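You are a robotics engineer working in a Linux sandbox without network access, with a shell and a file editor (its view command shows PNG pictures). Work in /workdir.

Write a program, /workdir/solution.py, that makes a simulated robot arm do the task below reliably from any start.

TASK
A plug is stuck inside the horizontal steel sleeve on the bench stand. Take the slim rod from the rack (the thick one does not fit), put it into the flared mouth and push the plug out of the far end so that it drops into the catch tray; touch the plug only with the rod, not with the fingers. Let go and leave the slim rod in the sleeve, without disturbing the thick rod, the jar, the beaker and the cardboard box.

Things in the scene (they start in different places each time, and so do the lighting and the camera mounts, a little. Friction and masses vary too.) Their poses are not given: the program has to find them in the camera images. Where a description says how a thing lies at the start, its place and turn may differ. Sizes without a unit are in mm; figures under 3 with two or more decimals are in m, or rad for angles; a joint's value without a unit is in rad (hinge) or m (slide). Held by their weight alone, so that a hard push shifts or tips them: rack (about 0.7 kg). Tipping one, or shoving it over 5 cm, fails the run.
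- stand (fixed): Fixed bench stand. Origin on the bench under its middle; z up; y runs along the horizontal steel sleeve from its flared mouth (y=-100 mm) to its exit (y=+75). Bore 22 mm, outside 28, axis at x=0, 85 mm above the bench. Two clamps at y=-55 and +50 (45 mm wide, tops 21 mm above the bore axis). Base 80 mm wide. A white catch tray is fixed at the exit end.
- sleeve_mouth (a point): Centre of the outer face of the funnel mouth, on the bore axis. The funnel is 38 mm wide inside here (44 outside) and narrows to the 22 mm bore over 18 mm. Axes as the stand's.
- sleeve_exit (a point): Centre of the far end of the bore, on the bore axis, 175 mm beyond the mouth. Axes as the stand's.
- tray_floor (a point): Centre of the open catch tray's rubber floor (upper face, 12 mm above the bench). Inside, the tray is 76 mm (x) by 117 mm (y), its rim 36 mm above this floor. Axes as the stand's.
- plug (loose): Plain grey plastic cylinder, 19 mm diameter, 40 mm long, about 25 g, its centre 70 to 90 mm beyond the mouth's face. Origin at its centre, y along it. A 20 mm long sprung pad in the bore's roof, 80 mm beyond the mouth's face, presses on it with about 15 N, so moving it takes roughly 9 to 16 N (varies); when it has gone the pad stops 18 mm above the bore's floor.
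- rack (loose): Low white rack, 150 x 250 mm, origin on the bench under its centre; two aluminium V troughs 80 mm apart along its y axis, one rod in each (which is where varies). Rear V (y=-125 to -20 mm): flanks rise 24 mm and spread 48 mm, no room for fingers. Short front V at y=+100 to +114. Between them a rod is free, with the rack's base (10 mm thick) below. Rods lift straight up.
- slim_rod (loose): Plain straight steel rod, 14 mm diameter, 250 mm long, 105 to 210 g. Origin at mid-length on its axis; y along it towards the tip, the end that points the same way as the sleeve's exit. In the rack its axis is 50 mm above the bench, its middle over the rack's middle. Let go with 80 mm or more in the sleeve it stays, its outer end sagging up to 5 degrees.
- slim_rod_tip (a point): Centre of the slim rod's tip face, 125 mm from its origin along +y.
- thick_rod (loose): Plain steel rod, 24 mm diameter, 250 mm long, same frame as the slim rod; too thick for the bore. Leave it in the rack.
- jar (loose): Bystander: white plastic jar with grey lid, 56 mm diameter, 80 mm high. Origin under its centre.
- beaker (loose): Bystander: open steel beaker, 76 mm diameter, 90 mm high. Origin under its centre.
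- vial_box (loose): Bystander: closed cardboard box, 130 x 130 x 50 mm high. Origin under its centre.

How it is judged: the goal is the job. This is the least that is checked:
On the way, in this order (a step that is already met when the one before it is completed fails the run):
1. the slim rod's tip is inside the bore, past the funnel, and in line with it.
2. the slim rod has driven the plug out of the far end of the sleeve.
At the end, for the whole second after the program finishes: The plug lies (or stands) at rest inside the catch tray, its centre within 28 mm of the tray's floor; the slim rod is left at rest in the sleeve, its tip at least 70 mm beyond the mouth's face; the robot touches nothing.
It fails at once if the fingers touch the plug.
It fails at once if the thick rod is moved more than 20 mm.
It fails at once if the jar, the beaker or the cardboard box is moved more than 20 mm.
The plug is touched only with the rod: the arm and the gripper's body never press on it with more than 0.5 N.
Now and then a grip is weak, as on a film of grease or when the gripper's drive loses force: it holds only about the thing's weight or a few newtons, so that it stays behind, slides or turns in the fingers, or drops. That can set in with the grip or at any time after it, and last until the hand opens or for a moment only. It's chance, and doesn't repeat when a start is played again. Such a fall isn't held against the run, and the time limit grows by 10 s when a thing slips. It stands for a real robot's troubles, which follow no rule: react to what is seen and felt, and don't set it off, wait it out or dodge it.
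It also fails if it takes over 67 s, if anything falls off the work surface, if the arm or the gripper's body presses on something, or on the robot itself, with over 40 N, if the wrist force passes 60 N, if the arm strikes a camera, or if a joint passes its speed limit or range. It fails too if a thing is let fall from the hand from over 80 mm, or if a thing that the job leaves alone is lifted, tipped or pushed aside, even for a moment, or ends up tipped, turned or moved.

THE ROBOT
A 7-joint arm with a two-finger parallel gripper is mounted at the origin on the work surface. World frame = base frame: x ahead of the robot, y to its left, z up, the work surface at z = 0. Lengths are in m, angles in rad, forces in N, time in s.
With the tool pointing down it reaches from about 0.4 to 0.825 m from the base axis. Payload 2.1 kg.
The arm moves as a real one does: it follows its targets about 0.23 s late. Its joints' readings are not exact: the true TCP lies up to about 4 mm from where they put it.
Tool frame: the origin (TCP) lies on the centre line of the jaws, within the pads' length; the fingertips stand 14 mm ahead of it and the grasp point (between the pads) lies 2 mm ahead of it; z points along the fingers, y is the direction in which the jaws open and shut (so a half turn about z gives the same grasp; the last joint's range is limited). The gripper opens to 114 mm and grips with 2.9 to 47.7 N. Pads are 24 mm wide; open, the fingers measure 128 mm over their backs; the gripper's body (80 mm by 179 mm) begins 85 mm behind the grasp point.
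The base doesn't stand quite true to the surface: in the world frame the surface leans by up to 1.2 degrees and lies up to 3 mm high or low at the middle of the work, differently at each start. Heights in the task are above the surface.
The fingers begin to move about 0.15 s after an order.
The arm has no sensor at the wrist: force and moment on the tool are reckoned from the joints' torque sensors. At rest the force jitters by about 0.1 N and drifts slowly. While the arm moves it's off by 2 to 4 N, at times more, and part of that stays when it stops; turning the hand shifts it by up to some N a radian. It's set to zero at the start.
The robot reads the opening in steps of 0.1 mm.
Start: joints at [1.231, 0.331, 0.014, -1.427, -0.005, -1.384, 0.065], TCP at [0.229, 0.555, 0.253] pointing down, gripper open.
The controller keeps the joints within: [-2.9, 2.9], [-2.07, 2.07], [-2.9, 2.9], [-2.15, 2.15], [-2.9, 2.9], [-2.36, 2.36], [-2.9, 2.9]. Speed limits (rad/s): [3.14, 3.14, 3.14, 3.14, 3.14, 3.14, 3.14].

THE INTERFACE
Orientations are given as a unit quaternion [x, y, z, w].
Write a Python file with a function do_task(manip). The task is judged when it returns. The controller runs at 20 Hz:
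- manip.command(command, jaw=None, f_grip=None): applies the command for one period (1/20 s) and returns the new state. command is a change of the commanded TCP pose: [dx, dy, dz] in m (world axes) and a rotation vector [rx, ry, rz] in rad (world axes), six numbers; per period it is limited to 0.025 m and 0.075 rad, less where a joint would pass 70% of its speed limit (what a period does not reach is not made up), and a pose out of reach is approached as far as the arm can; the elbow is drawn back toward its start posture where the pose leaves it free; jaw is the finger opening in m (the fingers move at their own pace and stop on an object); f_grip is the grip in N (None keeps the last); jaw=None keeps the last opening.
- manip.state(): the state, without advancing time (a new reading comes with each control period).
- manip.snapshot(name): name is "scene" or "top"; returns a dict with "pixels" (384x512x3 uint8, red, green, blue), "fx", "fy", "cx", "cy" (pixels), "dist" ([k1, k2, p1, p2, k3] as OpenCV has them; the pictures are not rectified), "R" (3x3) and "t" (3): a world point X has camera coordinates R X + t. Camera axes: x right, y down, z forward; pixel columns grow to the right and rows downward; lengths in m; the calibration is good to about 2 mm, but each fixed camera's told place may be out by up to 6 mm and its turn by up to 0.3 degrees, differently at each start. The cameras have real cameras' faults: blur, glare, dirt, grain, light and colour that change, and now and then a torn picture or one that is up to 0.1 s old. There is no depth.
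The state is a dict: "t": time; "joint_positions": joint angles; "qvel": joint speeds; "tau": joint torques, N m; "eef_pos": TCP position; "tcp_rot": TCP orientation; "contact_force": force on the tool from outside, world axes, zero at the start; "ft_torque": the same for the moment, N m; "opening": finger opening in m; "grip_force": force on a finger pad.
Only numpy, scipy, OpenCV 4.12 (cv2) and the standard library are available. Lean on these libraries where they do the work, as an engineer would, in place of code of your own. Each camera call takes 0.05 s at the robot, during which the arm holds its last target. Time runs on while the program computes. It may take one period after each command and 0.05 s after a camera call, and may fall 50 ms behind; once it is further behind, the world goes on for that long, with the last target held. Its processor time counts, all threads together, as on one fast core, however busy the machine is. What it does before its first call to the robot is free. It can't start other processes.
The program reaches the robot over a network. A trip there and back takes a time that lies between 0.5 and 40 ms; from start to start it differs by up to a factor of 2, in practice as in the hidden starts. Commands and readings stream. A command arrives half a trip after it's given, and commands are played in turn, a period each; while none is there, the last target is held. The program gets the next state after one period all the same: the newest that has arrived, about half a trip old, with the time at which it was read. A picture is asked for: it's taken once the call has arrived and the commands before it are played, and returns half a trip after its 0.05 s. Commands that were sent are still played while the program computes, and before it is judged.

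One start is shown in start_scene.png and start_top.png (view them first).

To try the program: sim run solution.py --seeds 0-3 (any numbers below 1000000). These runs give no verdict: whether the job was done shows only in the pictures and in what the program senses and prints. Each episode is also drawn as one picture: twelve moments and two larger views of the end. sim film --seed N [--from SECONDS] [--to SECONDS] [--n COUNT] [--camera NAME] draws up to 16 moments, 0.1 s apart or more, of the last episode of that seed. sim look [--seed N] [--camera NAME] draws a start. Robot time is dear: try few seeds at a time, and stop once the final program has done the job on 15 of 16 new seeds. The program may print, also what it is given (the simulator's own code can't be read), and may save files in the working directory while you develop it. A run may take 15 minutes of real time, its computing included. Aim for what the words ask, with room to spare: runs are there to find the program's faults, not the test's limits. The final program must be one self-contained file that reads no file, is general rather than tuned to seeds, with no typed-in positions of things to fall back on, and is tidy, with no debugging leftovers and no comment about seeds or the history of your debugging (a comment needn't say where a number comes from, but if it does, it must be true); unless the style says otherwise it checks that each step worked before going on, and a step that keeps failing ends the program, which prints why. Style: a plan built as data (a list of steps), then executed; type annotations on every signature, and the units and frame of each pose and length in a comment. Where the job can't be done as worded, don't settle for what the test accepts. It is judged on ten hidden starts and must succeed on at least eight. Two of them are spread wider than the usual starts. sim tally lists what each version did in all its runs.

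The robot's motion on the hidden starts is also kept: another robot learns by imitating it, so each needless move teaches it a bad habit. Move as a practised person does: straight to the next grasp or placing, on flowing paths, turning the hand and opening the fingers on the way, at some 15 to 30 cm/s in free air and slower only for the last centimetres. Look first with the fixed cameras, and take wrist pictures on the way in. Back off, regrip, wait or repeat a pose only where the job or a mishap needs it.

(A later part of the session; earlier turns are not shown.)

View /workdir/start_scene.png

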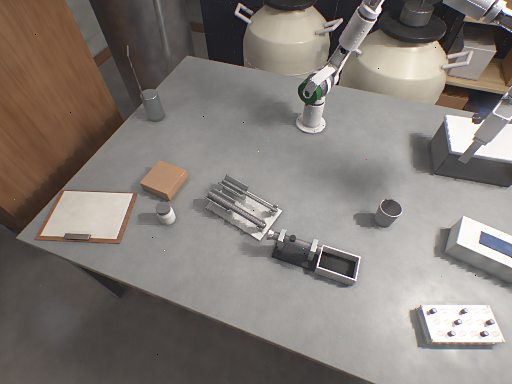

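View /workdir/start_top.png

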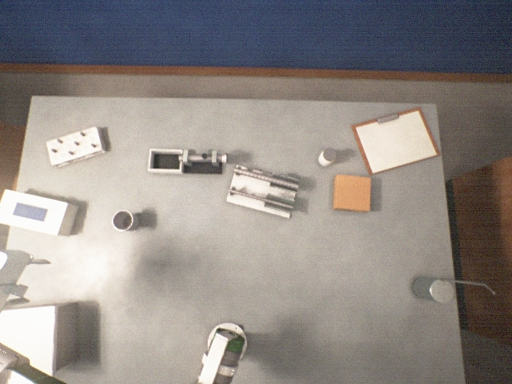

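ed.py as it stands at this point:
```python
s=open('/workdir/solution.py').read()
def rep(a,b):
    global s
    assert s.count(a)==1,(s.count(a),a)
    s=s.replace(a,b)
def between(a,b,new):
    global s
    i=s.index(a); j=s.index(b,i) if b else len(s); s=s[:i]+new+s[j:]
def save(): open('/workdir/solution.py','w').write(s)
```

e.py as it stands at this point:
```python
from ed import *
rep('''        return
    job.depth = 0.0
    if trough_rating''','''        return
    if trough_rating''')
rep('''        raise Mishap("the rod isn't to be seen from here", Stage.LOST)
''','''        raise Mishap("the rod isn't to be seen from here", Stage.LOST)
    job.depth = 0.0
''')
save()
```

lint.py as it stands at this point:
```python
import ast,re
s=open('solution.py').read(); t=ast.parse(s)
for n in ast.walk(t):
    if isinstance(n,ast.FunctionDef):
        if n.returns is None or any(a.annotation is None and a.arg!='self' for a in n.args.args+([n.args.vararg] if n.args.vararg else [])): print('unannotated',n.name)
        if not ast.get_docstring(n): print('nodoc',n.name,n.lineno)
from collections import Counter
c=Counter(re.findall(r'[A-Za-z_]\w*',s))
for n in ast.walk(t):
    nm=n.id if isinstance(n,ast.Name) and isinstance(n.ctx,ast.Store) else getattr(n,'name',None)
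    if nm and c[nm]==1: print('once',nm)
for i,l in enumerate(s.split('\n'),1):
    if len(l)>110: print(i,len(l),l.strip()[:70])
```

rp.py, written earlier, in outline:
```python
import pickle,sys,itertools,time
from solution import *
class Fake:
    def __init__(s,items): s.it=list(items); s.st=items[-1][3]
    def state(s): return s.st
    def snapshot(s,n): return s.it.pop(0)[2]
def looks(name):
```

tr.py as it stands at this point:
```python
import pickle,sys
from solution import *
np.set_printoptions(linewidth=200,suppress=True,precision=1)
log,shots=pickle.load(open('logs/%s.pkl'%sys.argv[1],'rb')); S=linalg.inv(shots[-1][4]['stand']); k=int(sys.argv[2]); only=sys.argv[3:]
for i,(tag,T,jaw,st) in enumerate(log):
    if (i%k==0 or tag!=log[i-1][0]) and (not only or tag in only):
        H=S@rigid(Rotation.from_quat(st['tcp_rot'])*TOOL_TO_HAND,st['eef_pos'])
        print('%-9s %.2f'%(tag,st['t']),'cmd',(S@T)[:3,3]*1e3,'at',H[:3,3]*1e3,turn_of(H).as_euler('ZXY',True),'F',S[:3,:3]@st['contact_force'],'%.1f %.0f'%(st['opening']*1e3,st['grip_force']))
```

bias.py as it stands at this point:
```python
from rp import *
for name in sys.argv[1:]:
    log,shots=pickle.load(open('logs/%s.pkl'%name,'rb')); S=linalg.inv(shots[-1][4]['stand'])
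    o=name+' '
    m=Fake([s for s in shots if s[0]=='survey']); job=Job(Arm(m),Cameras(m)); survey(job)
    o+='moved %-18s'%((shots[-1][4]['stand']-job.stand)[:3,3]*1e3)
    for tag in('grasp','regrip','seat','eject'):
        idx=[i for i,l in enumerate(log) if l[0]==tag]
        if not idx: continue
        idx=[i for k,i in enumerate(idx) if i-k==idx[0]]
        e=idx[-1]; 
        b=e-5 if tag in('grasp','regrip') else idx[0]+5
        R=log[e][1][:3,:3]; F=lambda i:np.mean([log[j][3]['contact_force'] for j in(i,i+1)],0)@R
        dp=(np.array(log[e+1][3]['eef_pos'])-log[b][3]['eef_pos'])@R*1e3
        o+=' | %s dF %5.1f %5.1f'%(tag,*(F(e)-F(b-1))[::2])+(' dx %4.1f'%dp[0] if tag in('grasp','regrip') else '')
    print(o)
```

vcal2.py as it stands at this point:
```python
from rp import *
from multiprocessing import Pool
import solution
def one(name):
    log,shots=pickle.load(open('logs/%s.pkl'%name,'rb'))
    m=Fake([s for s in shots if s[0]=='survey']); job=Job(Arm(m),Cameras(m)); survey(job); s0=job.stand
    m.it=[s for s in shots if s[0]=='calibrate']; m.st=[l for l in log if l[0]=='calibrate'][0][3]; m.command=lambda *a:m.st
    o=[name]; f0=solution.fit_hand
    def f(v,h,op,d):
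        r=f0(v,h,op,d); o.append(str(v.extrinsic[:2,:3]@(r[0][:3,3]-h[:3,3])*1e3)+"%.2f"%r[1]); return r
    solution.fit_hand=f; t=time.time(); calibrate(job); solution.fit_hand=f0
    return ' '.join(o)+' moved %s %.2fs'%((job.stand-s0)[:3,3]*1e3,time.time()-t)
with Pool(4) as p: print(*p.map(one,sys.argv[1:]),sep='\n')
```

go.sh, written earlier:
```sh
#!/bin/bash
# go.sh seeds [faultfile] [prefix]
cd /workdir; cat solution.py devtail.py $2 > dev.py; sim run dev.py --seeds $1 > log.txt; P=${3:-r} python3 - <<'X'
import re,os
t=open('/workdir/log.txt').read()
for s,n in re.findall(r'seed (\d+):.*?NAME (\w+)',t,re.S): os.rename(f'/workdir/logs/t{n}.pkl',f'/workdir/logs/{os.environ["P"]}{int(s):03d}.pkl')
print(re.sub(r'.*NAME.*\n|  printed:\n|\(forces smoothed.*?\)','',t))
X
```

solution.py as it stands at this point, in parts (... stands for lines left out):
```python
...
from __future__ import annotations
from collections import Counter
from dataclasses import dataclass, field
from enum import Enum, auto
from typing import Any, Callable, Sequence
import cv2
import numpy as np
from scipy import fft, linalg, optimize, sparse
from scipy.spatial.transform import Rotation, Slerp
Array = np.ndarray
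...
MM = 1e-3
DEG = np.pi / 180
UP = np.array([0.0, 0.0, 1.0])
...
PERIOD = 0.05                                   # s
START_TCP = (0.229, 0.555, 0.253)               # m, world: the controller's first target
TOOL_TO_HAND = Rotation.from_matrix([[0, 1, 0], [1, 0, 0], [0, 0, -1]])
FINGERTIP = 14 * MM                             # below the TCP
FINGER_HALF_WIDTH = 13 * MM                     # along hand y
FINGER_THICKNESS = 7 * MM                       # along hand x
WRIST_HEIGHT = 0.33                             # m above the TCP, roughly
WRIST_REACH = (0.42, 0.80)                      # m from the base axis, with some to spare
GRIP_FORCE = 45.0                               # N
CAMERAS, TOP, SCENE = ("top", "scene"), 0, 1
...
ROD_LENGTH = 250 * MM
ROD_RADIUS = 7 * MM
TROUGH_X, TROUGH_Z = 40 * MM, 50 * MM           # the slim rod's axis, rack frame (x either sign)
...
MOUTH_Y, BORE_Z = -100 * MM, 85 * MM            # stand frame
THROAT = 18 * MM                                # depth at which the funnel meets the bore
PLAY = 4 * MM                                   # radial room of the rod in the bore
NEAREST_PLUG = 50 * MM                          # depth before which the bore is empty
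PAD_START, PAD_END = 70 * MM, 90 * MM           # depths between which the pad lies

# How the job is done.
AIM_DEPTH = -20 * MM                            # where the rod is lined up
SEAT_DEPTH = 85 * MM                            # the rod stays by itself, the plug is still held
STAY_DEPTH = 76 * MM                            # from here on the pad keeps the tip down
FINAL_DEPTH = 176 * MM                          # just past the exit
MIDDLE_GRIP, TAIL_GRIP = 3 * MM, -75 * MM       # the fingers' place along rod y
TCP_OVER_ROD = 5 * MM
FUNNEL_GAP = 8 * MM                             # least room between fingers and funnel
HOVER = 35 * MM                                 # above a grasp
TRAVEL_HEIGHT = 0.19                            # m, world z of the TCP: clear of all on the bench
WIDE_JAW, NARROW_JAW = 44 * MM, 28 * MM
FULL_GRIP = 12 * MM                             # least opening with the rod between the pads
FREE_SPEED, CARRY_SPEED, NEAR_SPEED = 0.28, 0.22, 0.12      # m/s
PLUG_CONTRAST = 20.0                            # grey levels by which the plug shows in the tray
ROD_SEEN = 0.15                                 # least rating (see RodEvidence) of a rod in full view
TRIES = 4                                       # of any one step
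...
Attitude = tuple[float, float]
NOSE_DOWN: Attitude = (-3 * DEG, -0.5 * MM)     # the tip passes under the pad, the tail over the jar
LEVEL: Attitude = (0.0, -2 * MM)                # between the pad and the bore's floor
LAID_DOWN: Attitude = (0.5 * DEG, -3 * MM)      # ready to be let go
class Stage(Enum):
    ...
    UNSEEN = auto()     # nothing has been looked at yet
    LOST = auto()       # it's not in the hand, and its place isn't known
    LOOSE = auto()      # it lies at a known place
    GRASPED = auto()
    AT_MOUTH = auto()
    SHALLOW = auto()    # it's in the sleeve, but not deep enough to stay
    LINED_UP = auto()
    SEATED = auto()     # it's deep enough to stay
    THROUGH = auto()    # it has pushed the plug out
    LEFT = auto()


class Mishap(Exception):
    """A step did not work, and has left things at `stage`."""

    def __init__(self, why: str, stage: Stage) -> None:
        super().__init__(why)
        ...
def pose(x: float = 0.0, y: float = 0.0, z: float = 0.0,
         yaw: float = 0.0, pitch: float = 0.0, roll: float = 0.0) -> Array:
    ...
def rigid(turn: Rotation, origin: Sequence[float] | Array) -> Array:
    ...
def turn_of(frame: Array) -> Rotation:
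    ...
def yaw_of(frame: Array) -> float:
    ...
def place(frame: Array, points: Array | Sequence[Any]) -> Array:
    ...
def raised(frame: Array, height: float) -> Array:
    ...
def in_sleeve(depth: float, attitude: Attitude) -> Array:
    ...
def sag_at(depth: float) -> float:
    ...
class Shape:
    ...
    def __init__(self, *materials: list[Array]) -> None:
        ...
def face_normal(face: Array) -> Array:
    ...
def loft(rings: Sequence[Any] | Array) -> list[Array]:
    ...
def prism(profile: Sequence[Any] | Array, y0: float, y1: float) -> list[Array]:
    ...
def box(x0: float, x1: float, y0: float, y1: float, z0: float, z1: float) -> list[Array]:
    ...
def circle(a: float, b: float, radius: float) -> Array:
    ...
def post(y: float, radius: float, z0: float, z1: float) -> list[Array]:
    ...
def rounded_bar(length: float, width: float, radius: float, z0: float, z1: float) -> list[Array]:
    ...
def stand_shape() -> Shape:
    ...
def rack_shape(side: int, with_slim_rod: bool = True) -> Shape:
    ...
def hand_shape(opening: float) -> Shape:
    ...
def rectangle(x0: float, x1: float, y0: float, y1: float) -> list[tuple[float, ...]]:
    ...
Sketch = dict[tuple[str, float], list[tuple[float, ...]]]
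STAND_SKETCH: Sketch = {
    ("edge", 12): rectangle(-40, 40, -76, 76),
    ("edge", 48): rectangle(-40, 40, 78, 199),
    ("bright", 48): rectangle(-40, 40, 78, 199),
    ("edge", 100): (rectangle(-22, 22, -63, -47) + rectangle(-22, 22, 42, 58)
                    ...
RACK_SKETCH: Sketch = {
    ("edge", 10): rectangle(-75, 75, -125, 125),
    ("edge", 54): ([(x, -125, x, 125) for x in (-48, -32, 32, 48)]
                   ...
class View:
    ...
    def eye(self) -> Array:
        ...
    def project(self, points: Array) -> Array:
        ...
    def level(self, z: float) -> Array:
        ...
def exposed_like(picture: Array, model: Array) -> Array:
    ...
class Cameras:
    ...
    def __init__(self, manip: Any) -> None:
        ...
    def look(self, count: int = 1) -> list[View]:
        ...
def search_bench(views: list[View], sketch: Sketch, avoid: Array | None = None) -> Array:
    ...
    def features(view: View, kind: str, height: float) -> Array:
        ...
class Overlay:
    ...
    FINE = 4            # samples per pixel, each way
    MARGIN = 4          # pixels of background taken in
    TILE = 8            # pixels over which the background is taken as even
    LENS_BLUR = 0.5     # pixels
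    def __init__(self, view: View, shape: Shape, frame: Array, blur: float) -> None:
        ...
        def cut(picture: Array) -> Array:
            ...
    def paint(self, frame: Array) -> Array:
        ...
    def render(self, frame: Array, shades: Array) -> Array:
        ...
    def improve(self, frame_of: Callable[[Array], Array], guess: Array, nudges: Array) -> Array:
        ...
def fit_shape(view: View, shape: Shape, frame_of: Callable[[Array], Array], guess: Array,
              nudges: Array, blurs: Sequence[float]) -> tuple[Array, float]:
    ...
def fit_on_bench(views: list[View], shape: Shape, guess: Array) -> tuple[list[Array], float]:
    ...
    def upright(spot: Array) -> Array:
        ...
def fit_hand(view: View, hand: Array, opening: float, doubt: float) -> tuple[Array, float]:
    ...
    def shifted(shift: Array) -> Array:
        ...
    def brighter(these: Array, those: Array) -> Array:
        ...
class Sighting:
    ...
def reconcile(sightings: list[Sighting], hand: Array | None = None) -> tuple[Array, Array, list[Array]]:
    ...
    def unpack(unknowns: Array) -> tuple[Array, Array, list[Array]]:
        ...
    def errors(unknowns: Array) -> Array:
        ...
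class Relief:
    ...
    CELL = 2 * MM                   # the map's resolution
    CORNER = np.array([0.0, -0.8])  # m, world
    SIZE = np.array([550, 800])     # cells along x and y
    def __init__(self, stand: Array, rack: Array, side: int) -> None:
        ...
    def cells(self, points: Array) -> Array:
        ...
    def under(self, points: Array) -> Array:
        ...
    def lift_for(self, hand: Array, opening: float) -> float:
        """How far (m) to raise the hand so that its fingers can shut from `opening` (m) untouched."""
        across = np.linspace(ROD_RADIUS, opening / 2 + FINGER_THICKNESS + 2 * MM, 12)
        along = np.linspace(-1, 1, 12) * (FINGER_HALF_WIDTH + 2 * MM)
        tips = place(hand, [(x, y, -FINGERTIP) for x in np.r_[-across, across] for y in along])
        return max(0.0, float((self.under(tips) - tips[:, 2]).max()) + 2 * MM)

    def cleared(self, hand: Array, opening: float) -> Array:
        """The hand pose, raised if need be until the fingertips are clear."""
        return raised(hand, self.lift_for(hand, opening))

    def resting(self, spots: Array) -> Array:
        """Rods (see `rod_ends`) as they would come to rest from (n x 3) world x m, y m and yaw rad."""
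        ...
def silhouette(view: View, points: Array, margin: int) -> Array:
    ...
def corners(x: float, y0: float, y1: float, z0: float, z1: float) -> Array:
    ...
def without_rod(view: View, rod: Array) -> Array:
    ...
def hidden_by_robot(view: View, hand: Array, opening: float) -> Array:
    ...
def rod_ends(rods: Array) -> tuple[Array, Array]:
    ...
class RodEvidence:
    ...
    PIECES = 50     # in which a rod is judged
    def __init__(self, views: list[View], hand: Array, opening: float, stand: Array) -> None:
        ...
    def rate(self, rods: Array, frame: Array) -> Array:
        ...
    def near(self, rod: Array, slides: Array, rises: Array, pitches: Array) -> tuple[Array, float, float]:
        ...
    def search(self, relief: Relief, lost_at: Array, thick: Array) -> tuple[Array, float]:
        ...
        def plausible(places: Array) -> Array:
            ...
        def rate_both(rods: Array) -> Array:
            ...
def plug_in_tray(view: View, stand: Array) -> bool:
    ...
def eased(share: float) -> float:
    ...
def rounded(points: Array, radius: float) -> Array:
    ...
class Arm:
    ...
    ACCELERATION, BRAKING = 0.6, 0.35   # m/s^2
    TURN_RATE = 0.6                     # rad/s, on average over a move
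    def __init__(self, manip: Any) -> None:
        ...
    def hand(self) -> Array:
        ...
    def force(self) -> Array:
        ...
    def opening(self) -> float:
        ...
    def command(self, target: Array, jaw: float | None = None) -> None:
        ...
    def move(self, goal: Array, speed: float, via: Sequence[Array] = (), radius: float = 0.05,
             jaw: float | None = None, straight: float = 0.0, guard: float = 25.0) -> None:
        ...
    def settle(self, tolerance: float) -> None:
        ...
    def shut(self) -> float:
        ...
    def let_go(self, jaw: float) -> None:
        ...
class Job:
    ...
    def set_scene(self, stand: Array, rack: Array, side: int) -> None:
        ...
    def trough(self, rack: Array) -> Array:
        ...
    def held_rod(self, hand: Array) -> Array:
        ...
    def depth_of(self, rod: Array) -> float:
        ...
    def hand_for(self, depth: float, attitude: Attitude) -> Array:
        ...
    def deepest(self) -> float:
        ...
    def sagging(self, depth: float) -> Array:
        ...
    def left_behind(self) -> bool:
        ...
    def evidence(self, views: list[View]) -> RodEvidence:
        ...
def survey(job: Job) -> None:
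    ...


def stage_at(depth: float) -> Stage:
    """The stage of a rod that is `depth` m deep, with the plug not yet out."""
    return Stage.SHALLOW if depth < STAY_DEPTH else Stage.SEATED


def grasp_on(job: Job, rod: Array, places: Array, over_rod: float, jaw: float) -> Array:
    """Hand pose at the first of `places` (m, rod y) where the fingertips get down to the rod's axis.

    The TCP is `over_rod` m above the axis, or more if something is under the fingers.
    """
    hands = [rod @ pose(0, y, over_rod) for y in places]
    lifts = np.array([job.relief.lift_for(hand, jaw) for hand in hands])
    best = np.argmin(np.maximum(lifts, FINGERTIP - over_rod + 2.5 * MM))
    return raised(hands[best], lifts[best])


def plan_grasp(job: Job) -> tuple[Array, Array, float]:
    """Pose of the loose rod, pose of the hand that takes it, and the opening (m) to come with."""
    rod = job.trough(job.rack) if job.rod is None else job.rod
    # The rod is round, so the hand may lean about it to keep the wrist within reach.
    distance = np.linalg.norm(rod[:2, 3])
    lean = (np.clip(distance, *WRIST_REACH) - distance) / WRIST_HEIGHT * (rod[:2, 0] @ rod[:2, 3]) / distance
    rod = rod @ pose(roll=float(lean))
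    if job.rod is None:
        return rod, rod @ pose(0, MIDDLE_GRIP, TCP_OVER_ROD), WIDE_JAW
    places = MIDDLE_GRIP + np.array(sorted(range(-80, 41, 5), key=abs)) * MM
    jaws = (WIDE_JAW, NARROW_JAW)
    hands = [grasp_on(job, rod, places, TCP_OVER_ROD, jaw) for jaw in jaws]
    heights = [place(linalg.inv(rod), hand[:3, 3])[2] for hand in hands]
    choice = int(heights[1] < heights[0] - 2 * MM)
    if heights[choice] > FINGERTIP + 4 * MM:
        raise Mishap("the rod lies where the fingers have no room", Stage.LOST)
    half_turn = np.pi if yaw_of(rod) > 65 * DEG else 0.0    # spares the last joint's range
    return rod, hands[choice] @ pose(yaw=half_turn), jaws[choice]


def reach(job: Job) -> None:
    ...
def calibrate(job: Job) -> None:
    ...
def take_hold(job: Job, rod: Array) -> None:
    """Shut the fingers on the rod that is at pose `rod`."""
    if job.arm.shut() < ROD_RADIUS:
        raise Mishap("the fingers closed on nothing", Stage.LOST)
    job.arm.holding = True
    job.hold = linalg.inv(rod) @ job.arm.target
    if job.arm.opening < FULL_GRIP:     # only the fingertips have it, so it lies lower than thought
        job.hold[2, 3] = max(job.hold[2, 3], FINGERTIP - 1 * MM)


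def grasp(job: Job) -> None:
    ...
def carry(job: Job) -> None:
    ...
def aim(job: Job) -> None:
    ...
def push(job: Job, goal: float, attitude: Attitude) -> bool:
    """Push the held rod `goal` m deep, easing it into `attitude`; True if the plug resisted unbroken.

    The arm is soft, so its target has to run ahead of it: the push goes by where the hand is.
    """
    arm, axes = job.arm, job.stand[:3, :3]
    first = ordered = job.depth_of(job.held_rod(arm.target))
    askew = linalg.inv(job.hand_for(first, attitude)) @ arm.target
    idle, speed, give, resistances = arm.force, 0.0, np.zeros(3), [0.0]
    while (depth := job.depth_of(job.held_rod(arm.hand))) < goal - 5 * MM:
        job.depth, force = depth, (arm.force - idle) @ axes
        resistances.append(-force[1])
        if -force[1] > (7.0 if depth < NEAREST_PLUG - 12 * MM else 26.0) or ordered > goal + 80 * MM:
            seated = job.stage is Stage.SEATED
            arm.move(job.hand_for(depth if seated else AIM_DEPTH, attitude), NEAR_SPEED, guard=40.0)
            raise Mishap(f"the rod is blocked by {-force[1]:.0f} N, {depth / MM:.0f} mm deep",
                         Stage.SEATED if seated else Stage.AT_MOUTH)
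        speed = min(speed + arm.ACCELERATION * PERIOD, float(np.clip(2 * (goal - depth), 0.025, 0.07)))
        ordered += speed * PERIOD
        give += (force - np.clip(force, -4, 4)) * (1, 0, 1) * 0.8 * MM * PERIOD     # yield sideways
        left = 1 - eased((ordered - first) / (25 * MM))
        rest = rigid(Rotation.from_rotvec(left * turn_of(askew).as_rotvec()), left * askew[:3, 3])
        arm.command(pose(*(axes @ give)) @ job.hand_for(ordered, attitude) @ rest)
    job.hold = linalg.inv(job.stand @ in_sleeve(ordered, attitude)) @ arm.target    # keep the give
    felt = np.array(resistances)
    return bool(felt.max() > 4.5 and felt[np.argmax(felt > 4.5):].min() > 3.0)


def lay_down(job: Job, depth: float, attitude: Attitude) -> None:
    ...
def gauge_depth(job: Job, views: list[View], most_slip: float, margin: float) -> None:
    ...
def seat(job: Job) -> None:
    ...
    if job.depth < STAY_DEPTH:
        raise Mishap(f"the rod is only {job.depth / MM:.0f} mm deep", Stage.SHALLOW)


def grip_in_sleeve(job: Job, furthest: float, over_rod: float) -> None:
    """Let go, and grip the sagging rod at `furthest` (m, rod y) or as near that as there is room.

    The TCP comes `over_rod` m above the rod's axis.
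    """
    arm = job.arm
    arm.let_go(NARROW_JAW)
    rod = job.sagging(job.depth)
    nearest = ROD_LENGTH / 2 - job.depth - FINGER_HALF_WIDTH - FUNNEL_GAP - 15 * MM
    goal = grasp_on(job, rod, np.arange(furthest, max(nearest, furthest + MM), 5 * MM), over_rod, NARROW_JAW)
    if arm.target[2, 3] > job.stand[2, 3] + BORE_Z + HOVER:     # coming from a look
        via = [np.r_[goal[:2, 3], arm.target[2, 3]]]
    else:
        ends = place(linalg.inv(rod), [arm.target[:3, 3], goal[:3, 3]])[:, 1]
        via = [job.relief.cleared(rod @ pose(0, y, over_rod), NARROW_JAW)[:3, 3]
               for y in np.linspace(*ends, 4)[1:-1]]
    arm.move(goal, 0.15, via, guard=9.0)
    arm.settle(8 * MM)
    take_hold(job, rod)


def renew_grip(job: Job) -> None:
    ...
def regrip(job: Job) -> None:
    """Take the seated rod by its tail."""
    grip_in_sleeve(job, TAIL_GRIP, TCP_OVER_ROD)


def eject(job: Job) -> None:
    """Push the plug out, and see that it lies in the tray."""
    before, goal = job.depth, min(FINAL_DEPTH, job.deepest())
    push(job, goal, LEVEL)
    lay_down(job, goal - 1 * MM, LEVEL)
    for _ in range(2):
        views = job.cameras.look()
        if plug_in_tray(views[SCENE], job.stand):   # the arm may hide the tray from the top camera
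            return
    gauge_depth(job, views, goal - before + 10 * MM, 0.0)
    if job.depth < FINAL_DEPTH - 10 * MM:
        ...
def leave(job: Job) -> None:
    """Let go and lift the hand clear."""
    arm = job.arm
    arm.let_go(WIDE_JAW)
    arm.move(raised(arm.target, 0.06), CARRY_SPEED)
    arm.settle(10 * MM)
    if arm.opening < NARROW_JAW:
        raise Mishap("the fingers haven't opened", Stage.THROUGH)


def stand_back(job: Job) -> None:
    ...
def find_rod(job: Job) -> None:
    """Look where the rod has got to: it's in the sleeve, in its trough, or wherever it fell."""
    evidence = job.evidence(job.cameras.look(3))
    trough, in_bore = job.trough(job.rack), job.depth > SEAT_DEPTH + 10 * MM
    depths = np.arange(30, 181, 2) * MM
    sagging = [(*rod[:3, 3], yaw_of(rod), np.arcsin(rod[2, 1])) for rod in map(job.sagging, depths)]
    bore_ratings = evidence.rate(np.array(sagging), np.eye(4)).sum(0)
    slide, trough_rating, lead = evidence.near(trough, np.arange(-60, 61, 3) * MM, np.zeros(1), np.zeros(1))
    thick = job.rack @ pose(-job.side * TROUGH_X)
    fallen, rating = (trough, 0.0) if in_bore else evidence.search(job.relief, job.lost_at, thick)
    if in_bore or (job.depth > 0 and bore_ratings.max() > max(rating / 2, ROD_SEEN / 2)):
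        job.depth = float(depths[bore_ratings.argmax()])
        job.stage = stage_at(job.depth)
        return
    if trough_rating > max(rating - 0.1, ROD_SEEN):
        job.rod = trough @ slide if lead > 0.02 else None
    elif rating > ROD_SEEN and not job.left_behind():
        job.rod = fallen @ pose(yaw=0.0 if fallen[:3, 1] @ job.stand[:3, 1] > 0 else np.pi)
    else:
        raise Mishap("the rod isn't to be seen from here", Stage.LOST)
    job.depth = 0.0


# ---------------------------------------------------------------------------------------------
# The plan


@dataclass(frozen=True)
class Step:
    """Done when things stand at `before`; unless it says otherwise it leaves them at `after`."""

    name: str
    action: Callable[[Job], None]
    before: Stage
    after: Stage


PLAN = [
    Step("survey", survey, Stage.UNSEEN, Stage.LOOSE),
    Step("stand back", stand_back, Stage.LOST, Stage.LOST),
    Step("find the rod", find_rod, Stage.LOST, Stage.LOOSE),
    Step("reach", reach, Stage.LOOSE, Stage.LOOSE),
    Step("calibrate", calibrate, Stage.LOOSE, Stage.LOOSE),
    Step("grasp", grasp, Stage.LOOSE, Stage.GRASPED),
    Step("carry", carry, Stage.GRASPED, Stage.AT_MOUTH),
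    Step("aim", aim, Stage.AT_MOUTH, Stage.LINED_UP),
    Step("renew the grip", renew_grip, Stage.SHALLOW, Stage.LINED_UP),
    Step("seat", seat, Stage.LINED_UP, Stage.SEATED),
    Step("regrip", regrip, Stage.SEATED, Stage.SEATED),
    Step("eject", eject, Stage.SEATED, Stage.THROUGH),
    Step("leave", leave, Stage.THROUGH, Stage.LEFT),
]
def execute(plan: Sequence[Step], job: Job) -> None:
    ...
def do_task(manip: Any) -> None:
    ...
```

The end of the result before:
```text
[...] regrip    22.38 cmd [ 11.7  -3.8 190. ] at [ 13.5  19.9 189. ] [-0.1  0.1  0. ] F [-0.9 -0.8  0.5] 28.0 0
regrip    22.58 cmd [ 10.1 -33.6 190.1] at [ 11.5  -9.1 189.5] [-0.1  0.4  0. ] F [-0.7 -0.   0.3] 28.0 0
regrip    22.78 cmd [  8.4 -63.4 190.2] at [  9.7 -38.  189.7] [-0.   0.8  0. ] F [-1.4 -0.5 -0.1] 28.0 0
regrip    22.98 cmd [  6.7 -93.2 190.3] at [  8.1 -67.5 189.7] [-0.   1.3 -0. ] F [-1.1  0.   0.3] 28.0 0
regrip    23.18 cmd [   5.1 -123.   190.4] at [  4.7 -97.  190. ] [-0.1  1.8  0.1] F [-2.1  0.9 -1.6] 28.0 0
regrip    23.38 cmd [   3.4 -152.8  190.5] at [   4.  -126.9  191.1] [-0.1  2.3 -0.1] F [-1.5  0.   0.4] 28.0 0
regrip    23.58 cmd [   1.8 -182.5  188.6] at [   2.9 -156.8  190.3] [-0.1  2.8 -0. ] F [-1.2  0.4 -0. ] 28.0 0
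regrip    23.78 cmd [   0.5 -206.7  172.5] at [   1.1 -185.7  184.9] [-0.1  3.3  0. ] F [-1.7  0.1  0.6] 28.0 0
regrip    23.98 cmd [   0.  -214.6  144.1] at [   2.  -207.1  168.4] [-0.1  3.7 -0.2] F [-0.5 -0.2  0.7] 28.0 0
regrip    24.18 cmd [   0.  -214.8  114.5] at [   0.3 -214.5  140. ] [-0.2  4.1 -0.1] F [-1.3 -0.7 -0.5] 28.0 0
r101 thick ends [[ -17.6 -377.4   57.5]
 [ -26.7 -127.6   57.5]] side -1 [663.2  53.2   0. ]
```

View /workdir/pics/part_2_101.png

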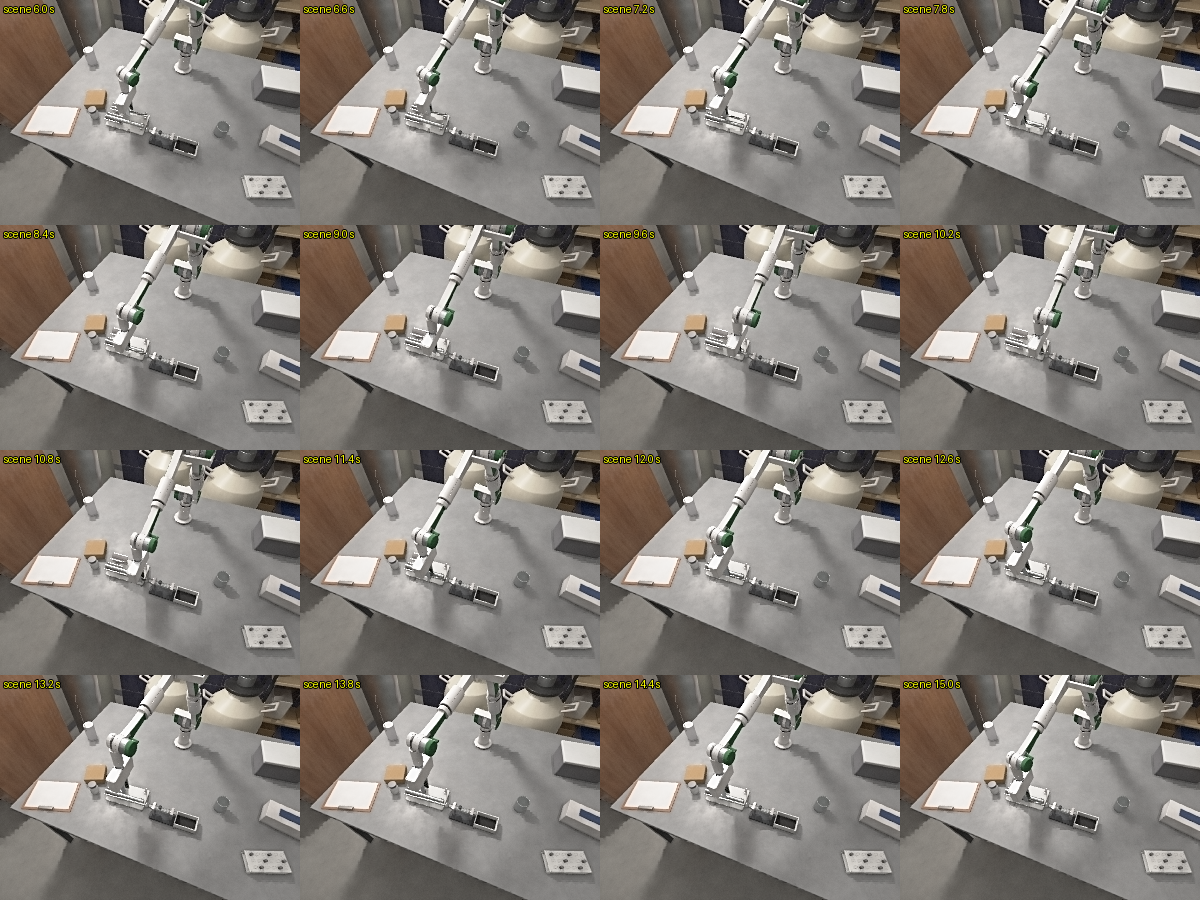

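```bash
cd /workdir && export OMP_NUM_THREADS=1 OPENBLAS_NUM_THREADS=1; sim tally | tail -2; cat > e.py <<'X'
from ed import *
rep('''    SEATED = auto()     # it's deep enough to stay
''','''    SEATED = auto()     # it's deep enough to stay
    BY_SHAFT = auto()   # it's held anew, but too near its tip to be pushed through
    BY_TAIL = auto()
''')
rep('''TCP_OVER_ROD = 5 * MM
''','''TCP_OVER_ROD = 5 * MM
BITE = 4 * MM                                   # least reach of the fingertips past the rod's axis
LEANS = np.array(sorted(range(-24, 25, 6), key=abs)) * DEG  # of the hand about the rod, least first
''')
rep('''        tips = place(hand, [(x, y, -FINGERTIP) for x in np.r_[-across, across] for y in along])
''','''        tips = place(hand, np.reshape(np.meshgrid(np.r_[-across, across], along, -FINGERTIP), (3, -1)).T)
''')
between('def grasp_on(','def plan_grasp(','''def overreach(hand: Array) -> float:
    """How far (m) the wrist is beyond its reach with the hand at `hand`; negative if it's too near."""
    distance = np.linalg.norm(place(hand, WRIST_HEIGHT * UP)[:2])
    return float(distance - np.clip(distance, *WRIST_REACH))


def first_with_room(job: Job, hands: list[Array], most_lift: float, jaw: float) -> Array:
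    """The first of the hand poses whose fingers, `jaw` m apart, are clear if drawn back `most_lift` m.

    Failing that it's the one that needs least. It is returned drawn back as far as it needs.
    """
    lifts = np.array([job.relief.lift_for(hand, jaw) for hand in hands])
    best = np.argmin(np.maximum(lifts, most_lift))
    return hands[best] @ pose(z=lifts[best])


''')
rep('''    distance = np.linalg.norm(rod[:2, 3])
    lean = (np.clip(distance, *WRIST_REACH) - distance) / WRIST_HEIGHT * (rod[:2, 0] @ rod[:2, 3]) / distance
    rod = rod @ pose(roll=float(lean))
''','''    outward = float(rod[:2, 0] @ rod[:2, 3] / np.linalg.norm(rod[:2, 3]))
    rod = rod @ pose(roll=-outward * overreach(rod) / WRIST_HEIGHT)
''')
rep('''    hands = [grasp_on(job, rod, places, TCP_OVER_ROD, jaw) for jaw in jaws]
''','''    options = [rod @ pose(0, y, TCP_OVER_ROD) for y in places]
    hands = [first_with_room(job, options, FINGERTIP - TCP_OVER_ROD - BITE, jaw) for jaw in jaws]
''')
rep('''        job.hold[2, 3] = max(job.hold[2, 3], FINGERTIP - 1 * MM)
''','''        over_rod = -linalg.inv(job.hold)[2, 3]
        job.hold = job.hold @ pose(z=max(0.0, FINGERTIP - over_rod))
''')
rep("seated = job.stage is Stage.SEATED","seated = job.stage is not Stage.LINED_UP")
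rep('''    The TCP comes `over_rod` m above the rod's axis.
''','''    The TCP comes `over_rod` m from the rod's axis. The hand leans away from what is in a finger's way.
''')
rep('''    nearest = ROD_LENGTH / 2 - job.depth - FINGER_HALF_WIDTH - FUNNEL_GAP - 15 * MM
    goal = grasp_on(job, rod, np.arange(furthest, max(nearest, furthest + MM), 5 * MM), over_rod, NARROW_JAW)
''','''    nearest = ROD_LENGTH / 2 - job.depth - FINGER_HALF_WIDTH - FUNNEL_GAP - 25 * MM     # worth a stroke
    leaning = [rod @ pose(roll=lean) @ pose(z=over_rod) for lean in LEANS]
    leaning = [hand for hand in leaning if abs(overreach(hand)) <= abs(overreach(leaning[0]))]
    options = [hand @ pose(y=y) for y in np.arange(furthest, max(nearest, furthest + MM), 5 * MM)
               for hand in leaning]
    bite = BITE + 2 * MM * job.failures.total()
    goal = first_with_room(job, options, FINGERTIP - over_rod - bite, NARROW_JAW)
''')
rep('''    grip_in_sleeve(job, TAIL_GRIP, TCP_OVER_ROD)
''','''    grip_in_sleeve(job, TAIL_GRIP, TCP_OVER_ROD)
    if job.deepest() < FINAL_DEPTH - 10 * MM:
        job.stage = Stage.BY_SHAFT


def push_on(job: Job) -> None:
    """Push as far as a grip on the shaft allows, which brings the tail up to where it can be taken."""
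    before, goal = job.depth, job.deepest()
    push(job, goal, LEVEL)
    lay_down(job, goal - 1 * MM, LEVEL)
    gauge_depth(job, job.cameras.look(), goal - before + 10 * MM, 0.025)
    if job.depth < before + 10 * MM:
        raise Mishap(f"the rod is still only {job.depth / MM:.0f} mm deep", stage_at(job.depth))
''')
rep('''"""Take the seated rod by its tail."""''','''"""Take the seated rod by its tail, if the rack leaves the fingers room there."""''')
rep('''    Step("regrip", regrip, Stage.SEATED, Stage.SEATED),
    Step("eject", eject, Stage.SEATED, Stage.THROUGH),
''','''    Step("regrip", regrip, Stage.SEATED, Stage.BY_TAIL),
    Step("push on", push_on, Stage.BY_SHAFT, Stage.SEATED),
    Step("eject", eject, Stage.BY_TAIL, Stage.THROUGH),
''')
rep('''    arm.let_go(WIDE_JAW)
    arm.move(raised(arm.target, 0.06), CARRY_SPEED)
    arm.settle(10 * MM)
    if arm.opening < NARROW_JAW:''','''    arm.let_go(NARROW_JAW)
    arm.move(arm.target @ pose(z=0.06), CARRY_SPEED, jaw=WIDE_JAW)
    arm.settle(10 * MM)
    if arm.opening < NARROW_JAW:''')
save()
X
python3 e.py; python3 lint.py | grep -v nodoc
cat > t9.py <<'X'
from rp import *
import solution
class A:
    target=pose(z=.09); 
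    def let_go(s,j):pass
    def move(s,g,*a,**k): s.target=g
    def settle(s,t):pass
    def shut(s): return .013
    opening=.013
for X in(.60,.68,.74):
  for yaw in(0,20):
    o=[]
    for dx in range(-36,37,4):
        job=Job(A(),Cameras(None)); stand=pose(X,.05); rack=stand@pose(dx*MM,-.252,yaw=yaw*DEG)@pose(-TROUGH_X if dx<0 else TROUGH_X); job.set_scene(stand,rack,-1 if dx<0 else 1)
        job.depth=.083; s=''
        while 1:
            t=time.time(); grip_in_sleeve(job,TAIL_GRIP,TCP_OVER_ROD); t=time.time()-t
            s+='(%.0f %.0f° b%.0f)'%(job.hold[1,3]*1e3,np.arcsin(job.hold[0,2])/DEG,14+linalg.inv(job.hold)[2,3]*1e3)
            if job.deepest()>=FINAL_DEPTH-10*MM: break
            job.depth=job.deepest()-MM
        o.append('%d:%s'%(dx,s))
    print(X,yaw,'%.3f'%t,*o)
X
python3 t9.py
```

```text
version 22, solution.py as it stands: 4 runs, on seeds 100-103; peak wrist force 8 N, highest fall 30 mm, largest shift of a thing to be left alone 6 mm
version 23, dev.py: 1 runs, on seeds 101; peak wrist force 6 N, highest fall 2 mm, largest shift of a thing to be left alone 1 mm
once do_task
once annotations
once numpy
0.6 0 0.030 -36:(-75 0° b4) -32:(-75 18° b5) -28:(-75 24° b6) -24:(-70 24° b4) -20:(-50 24° b4)(-75 0° b9) -16:(-40 24° b4)(-75 0° b5) -12:(-75 24° b4) -8:(-75 0° b6) -4:(-75 0° b6) 0:(-75 0° b6) 4:(-75 0° b6) 8:(-75 0° b6) 12:(-75 -24° b4) 16:(-40 -24° b4)(-75 0° b5) 20:(-50 -24° b4)(-75 0° b9) 24:(-70 -24° b4) 28:(-75 -24° b6) 32:(-75 -18° b5) 36:(-75 0° b4)
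0.6 20 0.031 -36:(-75 0° b9) -32:(-75 0° b9) -28:(-75 0° b4) -24:(-75 12° b5) -20:(-75 24° b6) -16:(-75 12° b6) -12:(-75 0° b6) -8:(-75 0° b6) -4:(-75 0° b6) 0:(-75 0° b6) 4:(-75 0° b6) 8:(-75 0° b5) 12:(-75 0° b5) 16:(-75 0° b5) 20:(-75 0° b4) 24:(-75 0° b4) 28:(-75 -6° b5) 32:(-75 -6° b5) 36:(-75 -6° b4)
0.68 0 0.027 -36:(-75 0° b4) -32:(-75 18° b5) -28:(-70 18° b4) -24:(-60 18° b4)(-75 0° b9) -20:(-40 18° b4)(-75 0° b5) -16:(-30 18° b4)(-75 6° b5) -12:(-60 18° b4)(-75 0° b9) -8:(-75 0° b6) -4:(-75 0° b6) 0:(-75 0° b6) 4:(-75 0° b6) 8:(-75 0° b6) 12:(-75 -24° b4) 16:(-40 -24° b4)(-75 0° b5) 20:(-50 -24° b4)(-75 0° b9) 24:(-70 -24° b4) 28:(-75 -24° b6) 32:(-75 -18° b5) 36:(-75 0° b4)
0.68 20 0.027 -36:(-75 0° b9) -32:(-75 0° b9) -28:(-75 0° b4) -24:(-75 12° b5) -20:(-70 18° b5) -16:(-75 12° b6) -12:(-75 0° b6) -8:(-75 0° b6) -4:(-75 0° b6) 0:(-75 0° b6) 4:(-75 0° b6) 8:(-75 0° b5) 12:(-75 0° b5) 16:(-75 0° b5) 20:(-75 0° b4) 24:(-75 0° b4) 28:(-75 -6° b5) 32:(-75 -6° b5) 36:(-75 -6° b4)
0.74 0 0.021 -36:(-75 0° b4) -32:(-75 -24° b9) -28:(-20 6° b4)(-75 6° b5) -24:(-15 6° b4)(-75 6° b5) -20:(-10 6° b4)(-75 6° b4) -16:(-5 6° b4)(-60 6° b4)(-75 0° b9) -12:(-30 6° b4)(-75 6° b5) -8:(-75 0° b6) -4:(-75 0° b6) 0:(-75 0° b6) 4:(-75 0° b6) 8:(-75 0° b6) 12:(-75 -24° b4) 16:(-40 -24° b4)(-75 0° b5) 20:(-50 -24° b4)(-75 0° b9) 24:(-70 -24° b4) 28:(-75 -24° b6) 32:(-75 -18° b5) 36:(-75 0° b4)
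0.74 20 0.022 -36:(-75 0° b9) -32:(-75 0° b9) -28:(-75 0° b4) -24:(-75 -24° b9) -20:(-65 -24° b9) -16:(-70 6° b4) -12:(-75 0° b6) -8:(-75 0° b6) -4:(-75 0° b6) 0:(-75 0° b6) 4:(-75 0° b6) 8:(-75 0° b5) 12:(-75 0° b5) 16:(-75 0° b5) 20:(-75 0° b4) 24:(-75 0° b4) 28:(-75 -6° b5) 32:(-75 -6° b5) 36:(-75 -6° b4)
```

```bash
cd /workdir && export OMP_NUM_THREADS=1 OPENBLAS_NUM_THREADS=1; cat > e.py <<'X'
from ed import *
between('''        across = np.linspace(ROD_RADIUS, opening''','''    def cleared(''','''        back = opening / 2 + FINGER_THICKNESS + 2 * MM
        outline = np.r_[np.c_[np.linspace(ROD_RADIUS, back, 12), np.full(12, -FINGERTIP)],  # hand (x, z)
                        np.c_[np.full(4, back), np.array([-9, -4, 1, 6]) * MM]]
        x, z = np.r_[outline, outline * (-1, 1)].T
        y = np.linspace(-1, 1, 12)[:, None] * (FINGER_HALF_WIDTH + 2 * MM)
        points = place(hand, np.dstack(np.broadcast_arrays(x, y, z)))
        return max(0.0, float((self.under(points) - points[..., 2]).max()) + 2 * MM)

''')
save()
X
python3 e.py; python3 t9.py | tail -2;  ./go.sh 101; python3 tr.py r101 3 regrip push_on eject leave| cut -c1-140; sim tally | tail -2
```

```text
0.74 0 0.029 -36:(-75 0° b4) -32:(-25 6° b4)(-75 -6° b6) -28:(-20 6° b4)(-75 6° b5) -24:(-15 6° b4)(-75 6° b5) -20:(-10 6° b4)(-75 6° b4) -16:(-5 6° b4)(-60 6° b4)(-75 0° b9) -12:(-30 6° b4)(-75 6° b5) -8:(-75 0° b6) -4:(-75 0° b6) 0:(-75 0° b6) 4:(-75 0° b6) 8:(-75 0° b6) 12:(-75 -24° b4) 16:(-40 -24° b4)(-75 0° b5) 20:(-50 -24° b4)(-75 0° b9) 24:(-70 -24° b4) 28:(-75 -24° b6) 32:(-75 -18° b5) 36:(-75 0° b4)
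0.74 20 0.026 -36:(-75 0° b9) -32:(-75 0° b9) -28:(-75 0° b4) -24:(-70 6° b5) -20:(-60 -18° b6)(-75 0° b9) -16:(-70 6° b4) -12:(-75 0° b6) -8:(-75 0° b6) -4:(-75 0° b6) 0:(-75 0° b6) 4:(-75 0° b6) 8:(-75 0° b5) 12:(-75 0° b5) 16:(-75 0° b5) 20:(-75 0° b4) 24:(-75 0° b4) 28:(-75 -6° b5) 32:(-75 -6° b5) 36:(-75 -6° b4)
seed 101: ran (16.21 s, 0.84 s of it while the program computed)
  peaks : {'wrist_N': 6.31, 'joint_speed': 0.28}
    done
seed 101 drawn, picture: /workdir/pics/film_61_101.png
1 run

regrip    10.66 cmd [   0.  -139.    86.5] at [  -1.8 -138.8   87.6] [-0.  -0.2  0. ] F [-0.7 -2.3 -4.1] 13.1 45
regrip    10.81 cmd [   0.  -139.    86.5] at [  -0.8 -137.1   86.7] [-0.   0.6 -0. ] F [-0.9 -1.4 -0.4] 16.0 0
regrip    10.96 cmd [   0.  -139.8   86.5] at [   1.8 -127.8   86.5] [ 0.7  1.1 -0.1] F [-0.5  0.6 -0.1] 27.2 0
regrip    11.11 cmd [   0.  -151.    86.6] at [   0.8 -135.    86.4] [0.4 0.9 0.5] F [-0.5  0.6 -0.5] 27.9 0
regrip    11.26 cmd [   0.  -172.7   86.7] at [   0.5 -148.8   86.5] [0.3 1.3 2.8] F [-1.4  0.1 -0. ] 28.0 0
regrip    11.41 cmd [   1.2 -192.    84.3] at [   1.3 -167.6   86. ] [0.3 2.  6.7] F [-2.4  0.5  0.8] 28.0 0
regrip    11.56 cmd [   2.6 -203.4   81.8] at [   2.1 -187.6   83.8] [ 0.1  3.1 11.4] F [-1.  -0.4  0.5] 28.0 0
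regrip    11.71 cmd [   3.1 -207.2   80.9] at [   2.7 -200.5   81.1] [-0.   3.9 15.2] F [-3.4 -1.7 -0.2] 28.0 0
regrip    11.86 cmd [   3.1 -207.2   80.9] at [   2.7 -206.1   80. ] [-0.1  4.3 17.1] F [-1.7  0.   1.7] 28.0 0
regrip    12.01 cmd [   3.1 -207.2   80.9] at [   2.9 -207.1   80.4] [-0.1  4.4 17.7] F [-2.3  0.4  1.9] 13.5 15
eject     12.16 cmd [   3.1 -207.2   80.9] at [   2.8 -207.1   80.5] [-0.   4.4 17.9] F [-1.8  0.4  0.8] 12.8 45
eject     12.31 cmd [   3.1 -199.1   83.5] at [   2.7 -207.1   80.5] [-0.1  4.3 18. ] F [-1.2  0.1  0.9] 12.8 45
eject     12.46 cmd [   3.1 -188.5   90.6] at [   2.7 -204.2   81.8] [-0.2  2.8 18.2] F [-1.  -1.6  0. ] 13.4 13
eject     12.61 cmd [   3.1 -178.    92.4] at [   1.3 -200.2   88. ] [-0.5  0.5 18.2] F [-1.4 -6.2  0.2] 12.6 45
eject     12.76 cmd [   3.1 -167.5   92.4] at [   3.7 -176.    89.1] [-0.2  0.7 18. ] F [-0.   1.9 -1.2] 12.6 45
eject     12.91 cmd [   3.1 -157.    92.4] at [   3.7 -164.5   90.6] [-0.   0.3 18. ] F [-2.3  0.1 -1.4] 12.6 45
eject     13.06 cmd [   3.1 -146.5   92.4] at [   2.7 -159.1   91.6] [-0.2 -0.  18. ] F [-2.  -0.1 -1.9] 12.6 45
eject     13.21 cmd [   3.1 -136.    92.4] at [   2.5 -149.6   91.9] [-0.3 -0.1 18. ] F [-0.2 -0.1 -1.5] 12.6 45
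eject     13.36 cmd [   3.1 -127.5   92.4] at [   2.6 -138.9   92. ] [-0.2 -0.1 18. ] F [-0.8  0.7 -1.6] 12.6 45
eject     13.51 cmd [   3.1 -122.1   92.4] at [   2.7 -129.7   92. ] [-0.1 -0.  18. ] F [-1.2 -0.8 -0.2] 12.6 45
eject     13.66 cmd [   3.1 -118.3   92.4] at [   2.7 -123.7   92. ] [-0.1 -0.  18. ] F [-1.1  0.2 -0.6] 12.6 45
eject     13.81 cmd [   3.1 -122.1   91.3] at [   2.8 -120.2   92. ] [ 0.2  0.1 18. ] F [-2.9 -0.2 -1.3] 12.6 45
leave     13.96 cmd [   3.1 -122.1   91.1] at [   3.1 -119.3   91.7] [ 0.3  0.3 18. ] F [-1.8 -0.6 -1.4] 12.6 45
leave     14.06 cmd [   3.1 -122.1   91.1] at [   3.1 -120.2   91.7] [ 0.2  0.4 17.9] F [-1.8  0.2 -1.4] 12.6 45
leave     14.21 cmd [   3.1 -122.1   91.1] at [   2.7 -123.1   91.7] [ 0.   0.5 17.9] F [-1.2  0.4  0. ] 25.5 0
leave     14.36 cmd [   5.1 -122.1   97.3] at [   2.6 -123.2   91.8] [-0.1  0.5 18. ] F [-1.3 -0.2  0.3] 30.8 0
leave     14.51 cmd [  11.  -122.3  115.6] at [   3.6 -122.4   97.7] [-0.1  0.5 18.2] F [-2.2  0.1  0.4] 43.0 0
leave     14.66 cmd [  16.9 -122.5  133.7] at [   9.8 -122.4  114.1] [-0.1  0.5 18. ] F [-2.5 -0.8  0.6] 44.0 0
leave     14.81 cmd [  20.4 -122.5  144.5] at [  15.7 -122.6  131.3] [-0.1  0.5 17.8] F [-1.4 -0.4  2. ] 44.0 0
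version 24, dev.py: 1 runs, on seeds 101; peak wrist force 6 N, highest fall 23 mm, largest shift of a thing to be left alone 1 mm
The program as it stands hasn't run.
```

```bash
cd /workdir && export OMP_NUM_THREADS=1 OPENBLAS_NUM_THREADS=1; echo "LEANS=np.zeros(1)" > f.py; ./go.sh 101 f.py k; python3 tr.py k101 4 regrip push_on eject | cut -c1-140; ./go.sh 100,102,103; sim tally | tail -3; python3 bias.py r100 r102 r103; python3 vcal2.py r100 r102 r103
```

```text
seed 101: ran (19.95 s, 1.02 s of it while the program computed)
  peaks : {'wrist_N': 6.34, 'joint_speed': 0.28}
    done
seed 101 drawn, picture: /workdir/pics/film_62_101.png
1 run

regrip    10.84 cmd [  -0.  -139.    86.5] at [  -1.7 -138.4   87.6] [ 0.1 -0.2  0. ] F [-0.6 -2.8 -2.7] 13.1 45
regrip    10.89 cmd [  -0.  -139.    86.5] at [  -1.4 -138.5   87.2] [0.2 0.  0. ] F [-1.3 -2.4 -2. ] 13.1 45
regrip    11.09 cmd [  -0.  -139.    86.5] at [   1.5 -129.5   86.6] [ 0.6  1.  -0.2] F [ 0.6 -1.5  0.4] 25.7 0
regrip    11.29 cmd [   0.  -145.7   86.7] at [   0.8 -135.    86.4] [ 0.3  1.5 -0.1] F [-1.9  0.5 -0.2] 27.9 0
regrip    11.49 cmd [   0.  -147.1   86.7] at [  -0.8 -148.1   86.2] [-0.3  3.3  0. ] F [-1.1 -1.4  0.5] 28.0 0
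regrip    11.69 cmd [   0.  -147.1   86.7] at [  -0.2 -147.8   86.3] [-0.1  4.2 -0. ] F [-0.8 -1.3 -1. ] 13.5 11
push_on   11.84 cmd [   0.  -147.1   86.7] at [  -0.4 -147.9   86.2] [-0.4  4.3  0. ] F [-2.9 -1.1  0.6] 12.7 45
push_on   11.89 cmd [  -0.  -145.6   86.8] at [  -0.3 -147.8   86.3] [-0.3  4.3 -0. ] F [-2.4 -1.3  0.6] 12.7 45
push_on   12.09 cmd [   0.  -134.8   90. ] at [   0.3 -147.1   86.5] [-0.   3.5  0.1] F [-2.4 -1.6  0.7] 12.7 45
push_on   12.29 cmd [   0.  -124.4   93.4] at [  -1.1 -143.1   89.3] [-0.6  1.3  0.1] F [ 0.8 -6.6 -0.2] 12.7 45
push_on   12.49 cmd [   0.  -116.6   93.6] at [   1.1 -114.5   90.8] [0.7 1.1 0. ] F [-1.1  2.9 -2.8] 12.7 45
push_on   12.79 cmd [   0.  -122.1   92.3] at [  -0.1 -118.8   91.8] [0.1 0.4 0. ] F [-0.4  1.  -0.3] 12.7 45
regrip    12.84 cmd [   0.  -122.1   92.3] at [  -0.2 -120.2   91.8] [-0.   0.4  0. ] F [-1.2  1.1 -0.5] 12.7 45
regrip    12.99 cmd [   0.  -122.1   92.3] at [  -0.6 -123.2   91.9] [-0.2  0.5  0. ] F [-2.6  0.6 -0.7] 15.7 0
regrip    13.19 cmd [   0.  -124.6   91.2] at [  -0.5 -123.5   92.4] [-0.2  0.5 -0. ] F [-1.9  1.  -1. ] 27.6 0
regrip    13.39 cmd [   0.  -144.4   86.4] at [  -0.3 -127.1   91.6] [ 0.1  0.9 -0.2] F [-0.6  0.2  0.3] 28.0 0
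regrip    13.59 cmd [   0.  -160.5   86.4] at [  -1.2 -147.5   87.4] [-0.1  1.8 -0. ] F [-1.5  1.4 -0.3] 28.0 0
regrip    13.79 cmd [   0.  -164.2   86.3] at [  -1.2 -162.2   86.1] [-0.3  2.8  0. ] F [-2.7 -0.2 -1.2] 28.0 0
regrip    13.99 cmd [   0.  -164.2   86.3] at [  -0.6 -164.    85.9] [-0.1  3.1  0. ] F [-1.4 -0.3 -0.7] 13.5 14
push_on   14.14 cmd [   0.  -164.2   86.3] at [  -0.5 -164.1   85.9] [-0.1  3.2  0. ] F [-1.1 -0.  -0.6] 13.0 45
push_on   14.19 cmd [  -0.  -162.7   86.4] at [  -0.5 -164.    85.9] [-0.1  3.2  0. ] F [-1.2 -0.1 -0.7] 13.0 45
push_on   14.39 cmd [  -0.  -149.    90.6] at [   0.4 -162.3   86.1] [-0.   2.5  0. ] F [-1.1 -2.   0.3] 13.0 45
push_on   14.59 cmd [   0.  -135.1   92.9] at [   0.8 -145.2   89.2] [0.  1.1 0.1] F [-1.8  1.8 -0.2] 13.0 45
push_on   14.79 cmd [  -0.  -126.3   92.9] at [   0.  -130.6   90.8] [0.1 0.3 0.1] F [-2.3 -0.3 -1. ] 13.0 45
push_on   14.99 cmd [  -0.  -121.3   92.9] at [  -0.4 -125.8   92. ] [-0.1  0.1  0. ] F [-0.7 -0.9 -0.6] 13.0 45
push_on   15.19 cmd [  -0.  -122.1   91.8] at [  -0.6 -123.9   92.3] [-0.2  0.   0. ] F [-0.6 -1.1 -0.1] 13.0 45
regrip    15.39 cmd [  -0.  -122.1   91.5] at [  -0.7 -123.9   92. ] [-0.3  0.3 -0. ] F [-1.8 -1.3 -0.6] 13.0 45
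regrip    15.49 cmd [  -0.  -122.1   91.5] at [  -0.5 -123.1   91.9] [-0.2  0.4 -0. ] F [-1.4 -0.2 -0.6] 13.0 45
regrip    15.69 cmd [  -0.  -122.6   91.2] at [  -0.3 -122.3   91.9] [-0.1  0.5 -0.1] F [-1.8  0.1  0.8] 27.1 0
regrip    15.89 cmd [  -0.  -135.8   86. ] at [   0.5 -124.5   91.8] [ 0.   0.5 -0.2] F [-2.1 -0.4  1.7] 28.0 0
regrip    16.09 cmd [  -0.  -147.6   86. ] at [  -0.7 -135.3   86.9] [ 0.1  0.3 -0. ] F [-0.7 -0.3  0.6] 28.0 0
regrip    16.29 cmd [   0.  -149.1   86. ] at [  -2.1 -147.9   84.9] [-0.2  0.1  0.1] F [-1.5 -0.4  0.8] 28.0 0
regrip    16.49 cmd [   0.  -149.1   86. ] at [  -0.8 -149.2   85.3] [-0.2  0.   0. ] F [-1.5 -0.6 -0.1] 13.5 15
eject     16.64 cmd [   0.  -149.1   86. ] at [  -0.6 -149.1   85.4] [-0.1  0.   0. ] F [-0.8  0.1 -0.1] 13.1 45
eject     16.69 cmd [  -0.  -147.6   86. ] at [  -0.6 -149.1   85.4] [-0.  0.  0.] F [-0.5  0.2 -0. ] 13.1 45
eject     16.89 cmd [  -0.  -137.5   86.9] at [  -0.3 -147.6   85.4] [ 0.  -0.1  0. ] F [-1.  -0.8 -0.3] 13.1 45
eject     17.09 cmd [  -0.  -128.6   87.8] at [   0.2 -138.7   85.6] [-0.1 -0.1  0.1] F [-1.9 -0.3  1.2] 13.1 45
eject     17.29 cmd [   0.  -122.9   88. ] at [  -0.2 -128.7   86.4] [-0.  0.  0.] F [-1.7 -0.2 -0.2] 13.1 45
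eject     17.49 cmd [  -0.  -125.    86.9] at [  -0.7 -123.2   87. ] [0.1 0.  0.1] F [-1.9 -0.2  0. ] 13.1 45
seed 100: ran (15.78 s, 1.06 s of it while the program computed)
  peaks : {'wrist_N': 6.25, 'joint_speed': 0.28}
    done
seed 102: ran (16.42 s, 0.9 s of it while the program computed)
  peaks : {'wrist_N': 5.97, 'joint_speed': 0.4}
    done
seed 103: ran (16.11 s, 0.88 s of it while the program computed)
  peaks : {'wrist_N': 7.61, 'joint_speed': 0.3}
    done
seed 100 drawn, picture: /workdir/pics/film_65_100.png
seed 102 drawn, picture: /workdir/pics/film_65_102.png
seed 103 drawn, picture: /workdir/pics/film_65_103.png
3 run

version 24, dev.py: 4 runs, on seeds 100-103; peak wrist force 8 N, highest fall 35 mm, largest shift of a thing to be left alone 8 mm
version 25, dev.py: 1 runs, on seeds 101; peak wrist force 6 N, highest fall 29 mm, largest shift of a thing to be left alone 1 mm
The program as it stands hasn't run.
r100 moved [ 1.7  3.4 -3.7]   | grasp dF  -1.8   3.9 dx -0.3 | regrip dF  -0.9  -0.7 dx -0.8 | seat dF  -0.7  -1.0 | eject dF  -1.8   4.3
r102 moved [ 2.9  2.1 -2.8]   | grasp dF   0.6   1.0 dx -0.2 | regrip dF   0.7  -0.1 dx -1.1 | seat dF  -0.8  -0.1 | eject dF  -0.2  -0.2
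r103 moved [ 2.3  0.1 -2.4]   | grasp dF  -2.1   4.9 dx -2.2 | regrip dF  -1.1   1.0 dx -0.8 | seat dF  -0.5   0.3 | eject dF   0.5  -0.9
r100 [-1.  -6.3]1.00 [ 1.6 -4.2]1.00 moved [ 1.7  3.4 -3.7] 0.40s
r102 [-0.8 -6.4]1.00 [-0.6 -4.1]0.72 moved [ 2.9  2.1 -2.8] 0.38s
r103 [ 0.4 -4.2]1.00 [-2.5 -2.1]0.88 moved [ 2.3  0.1 -2.4] 0.44s
```

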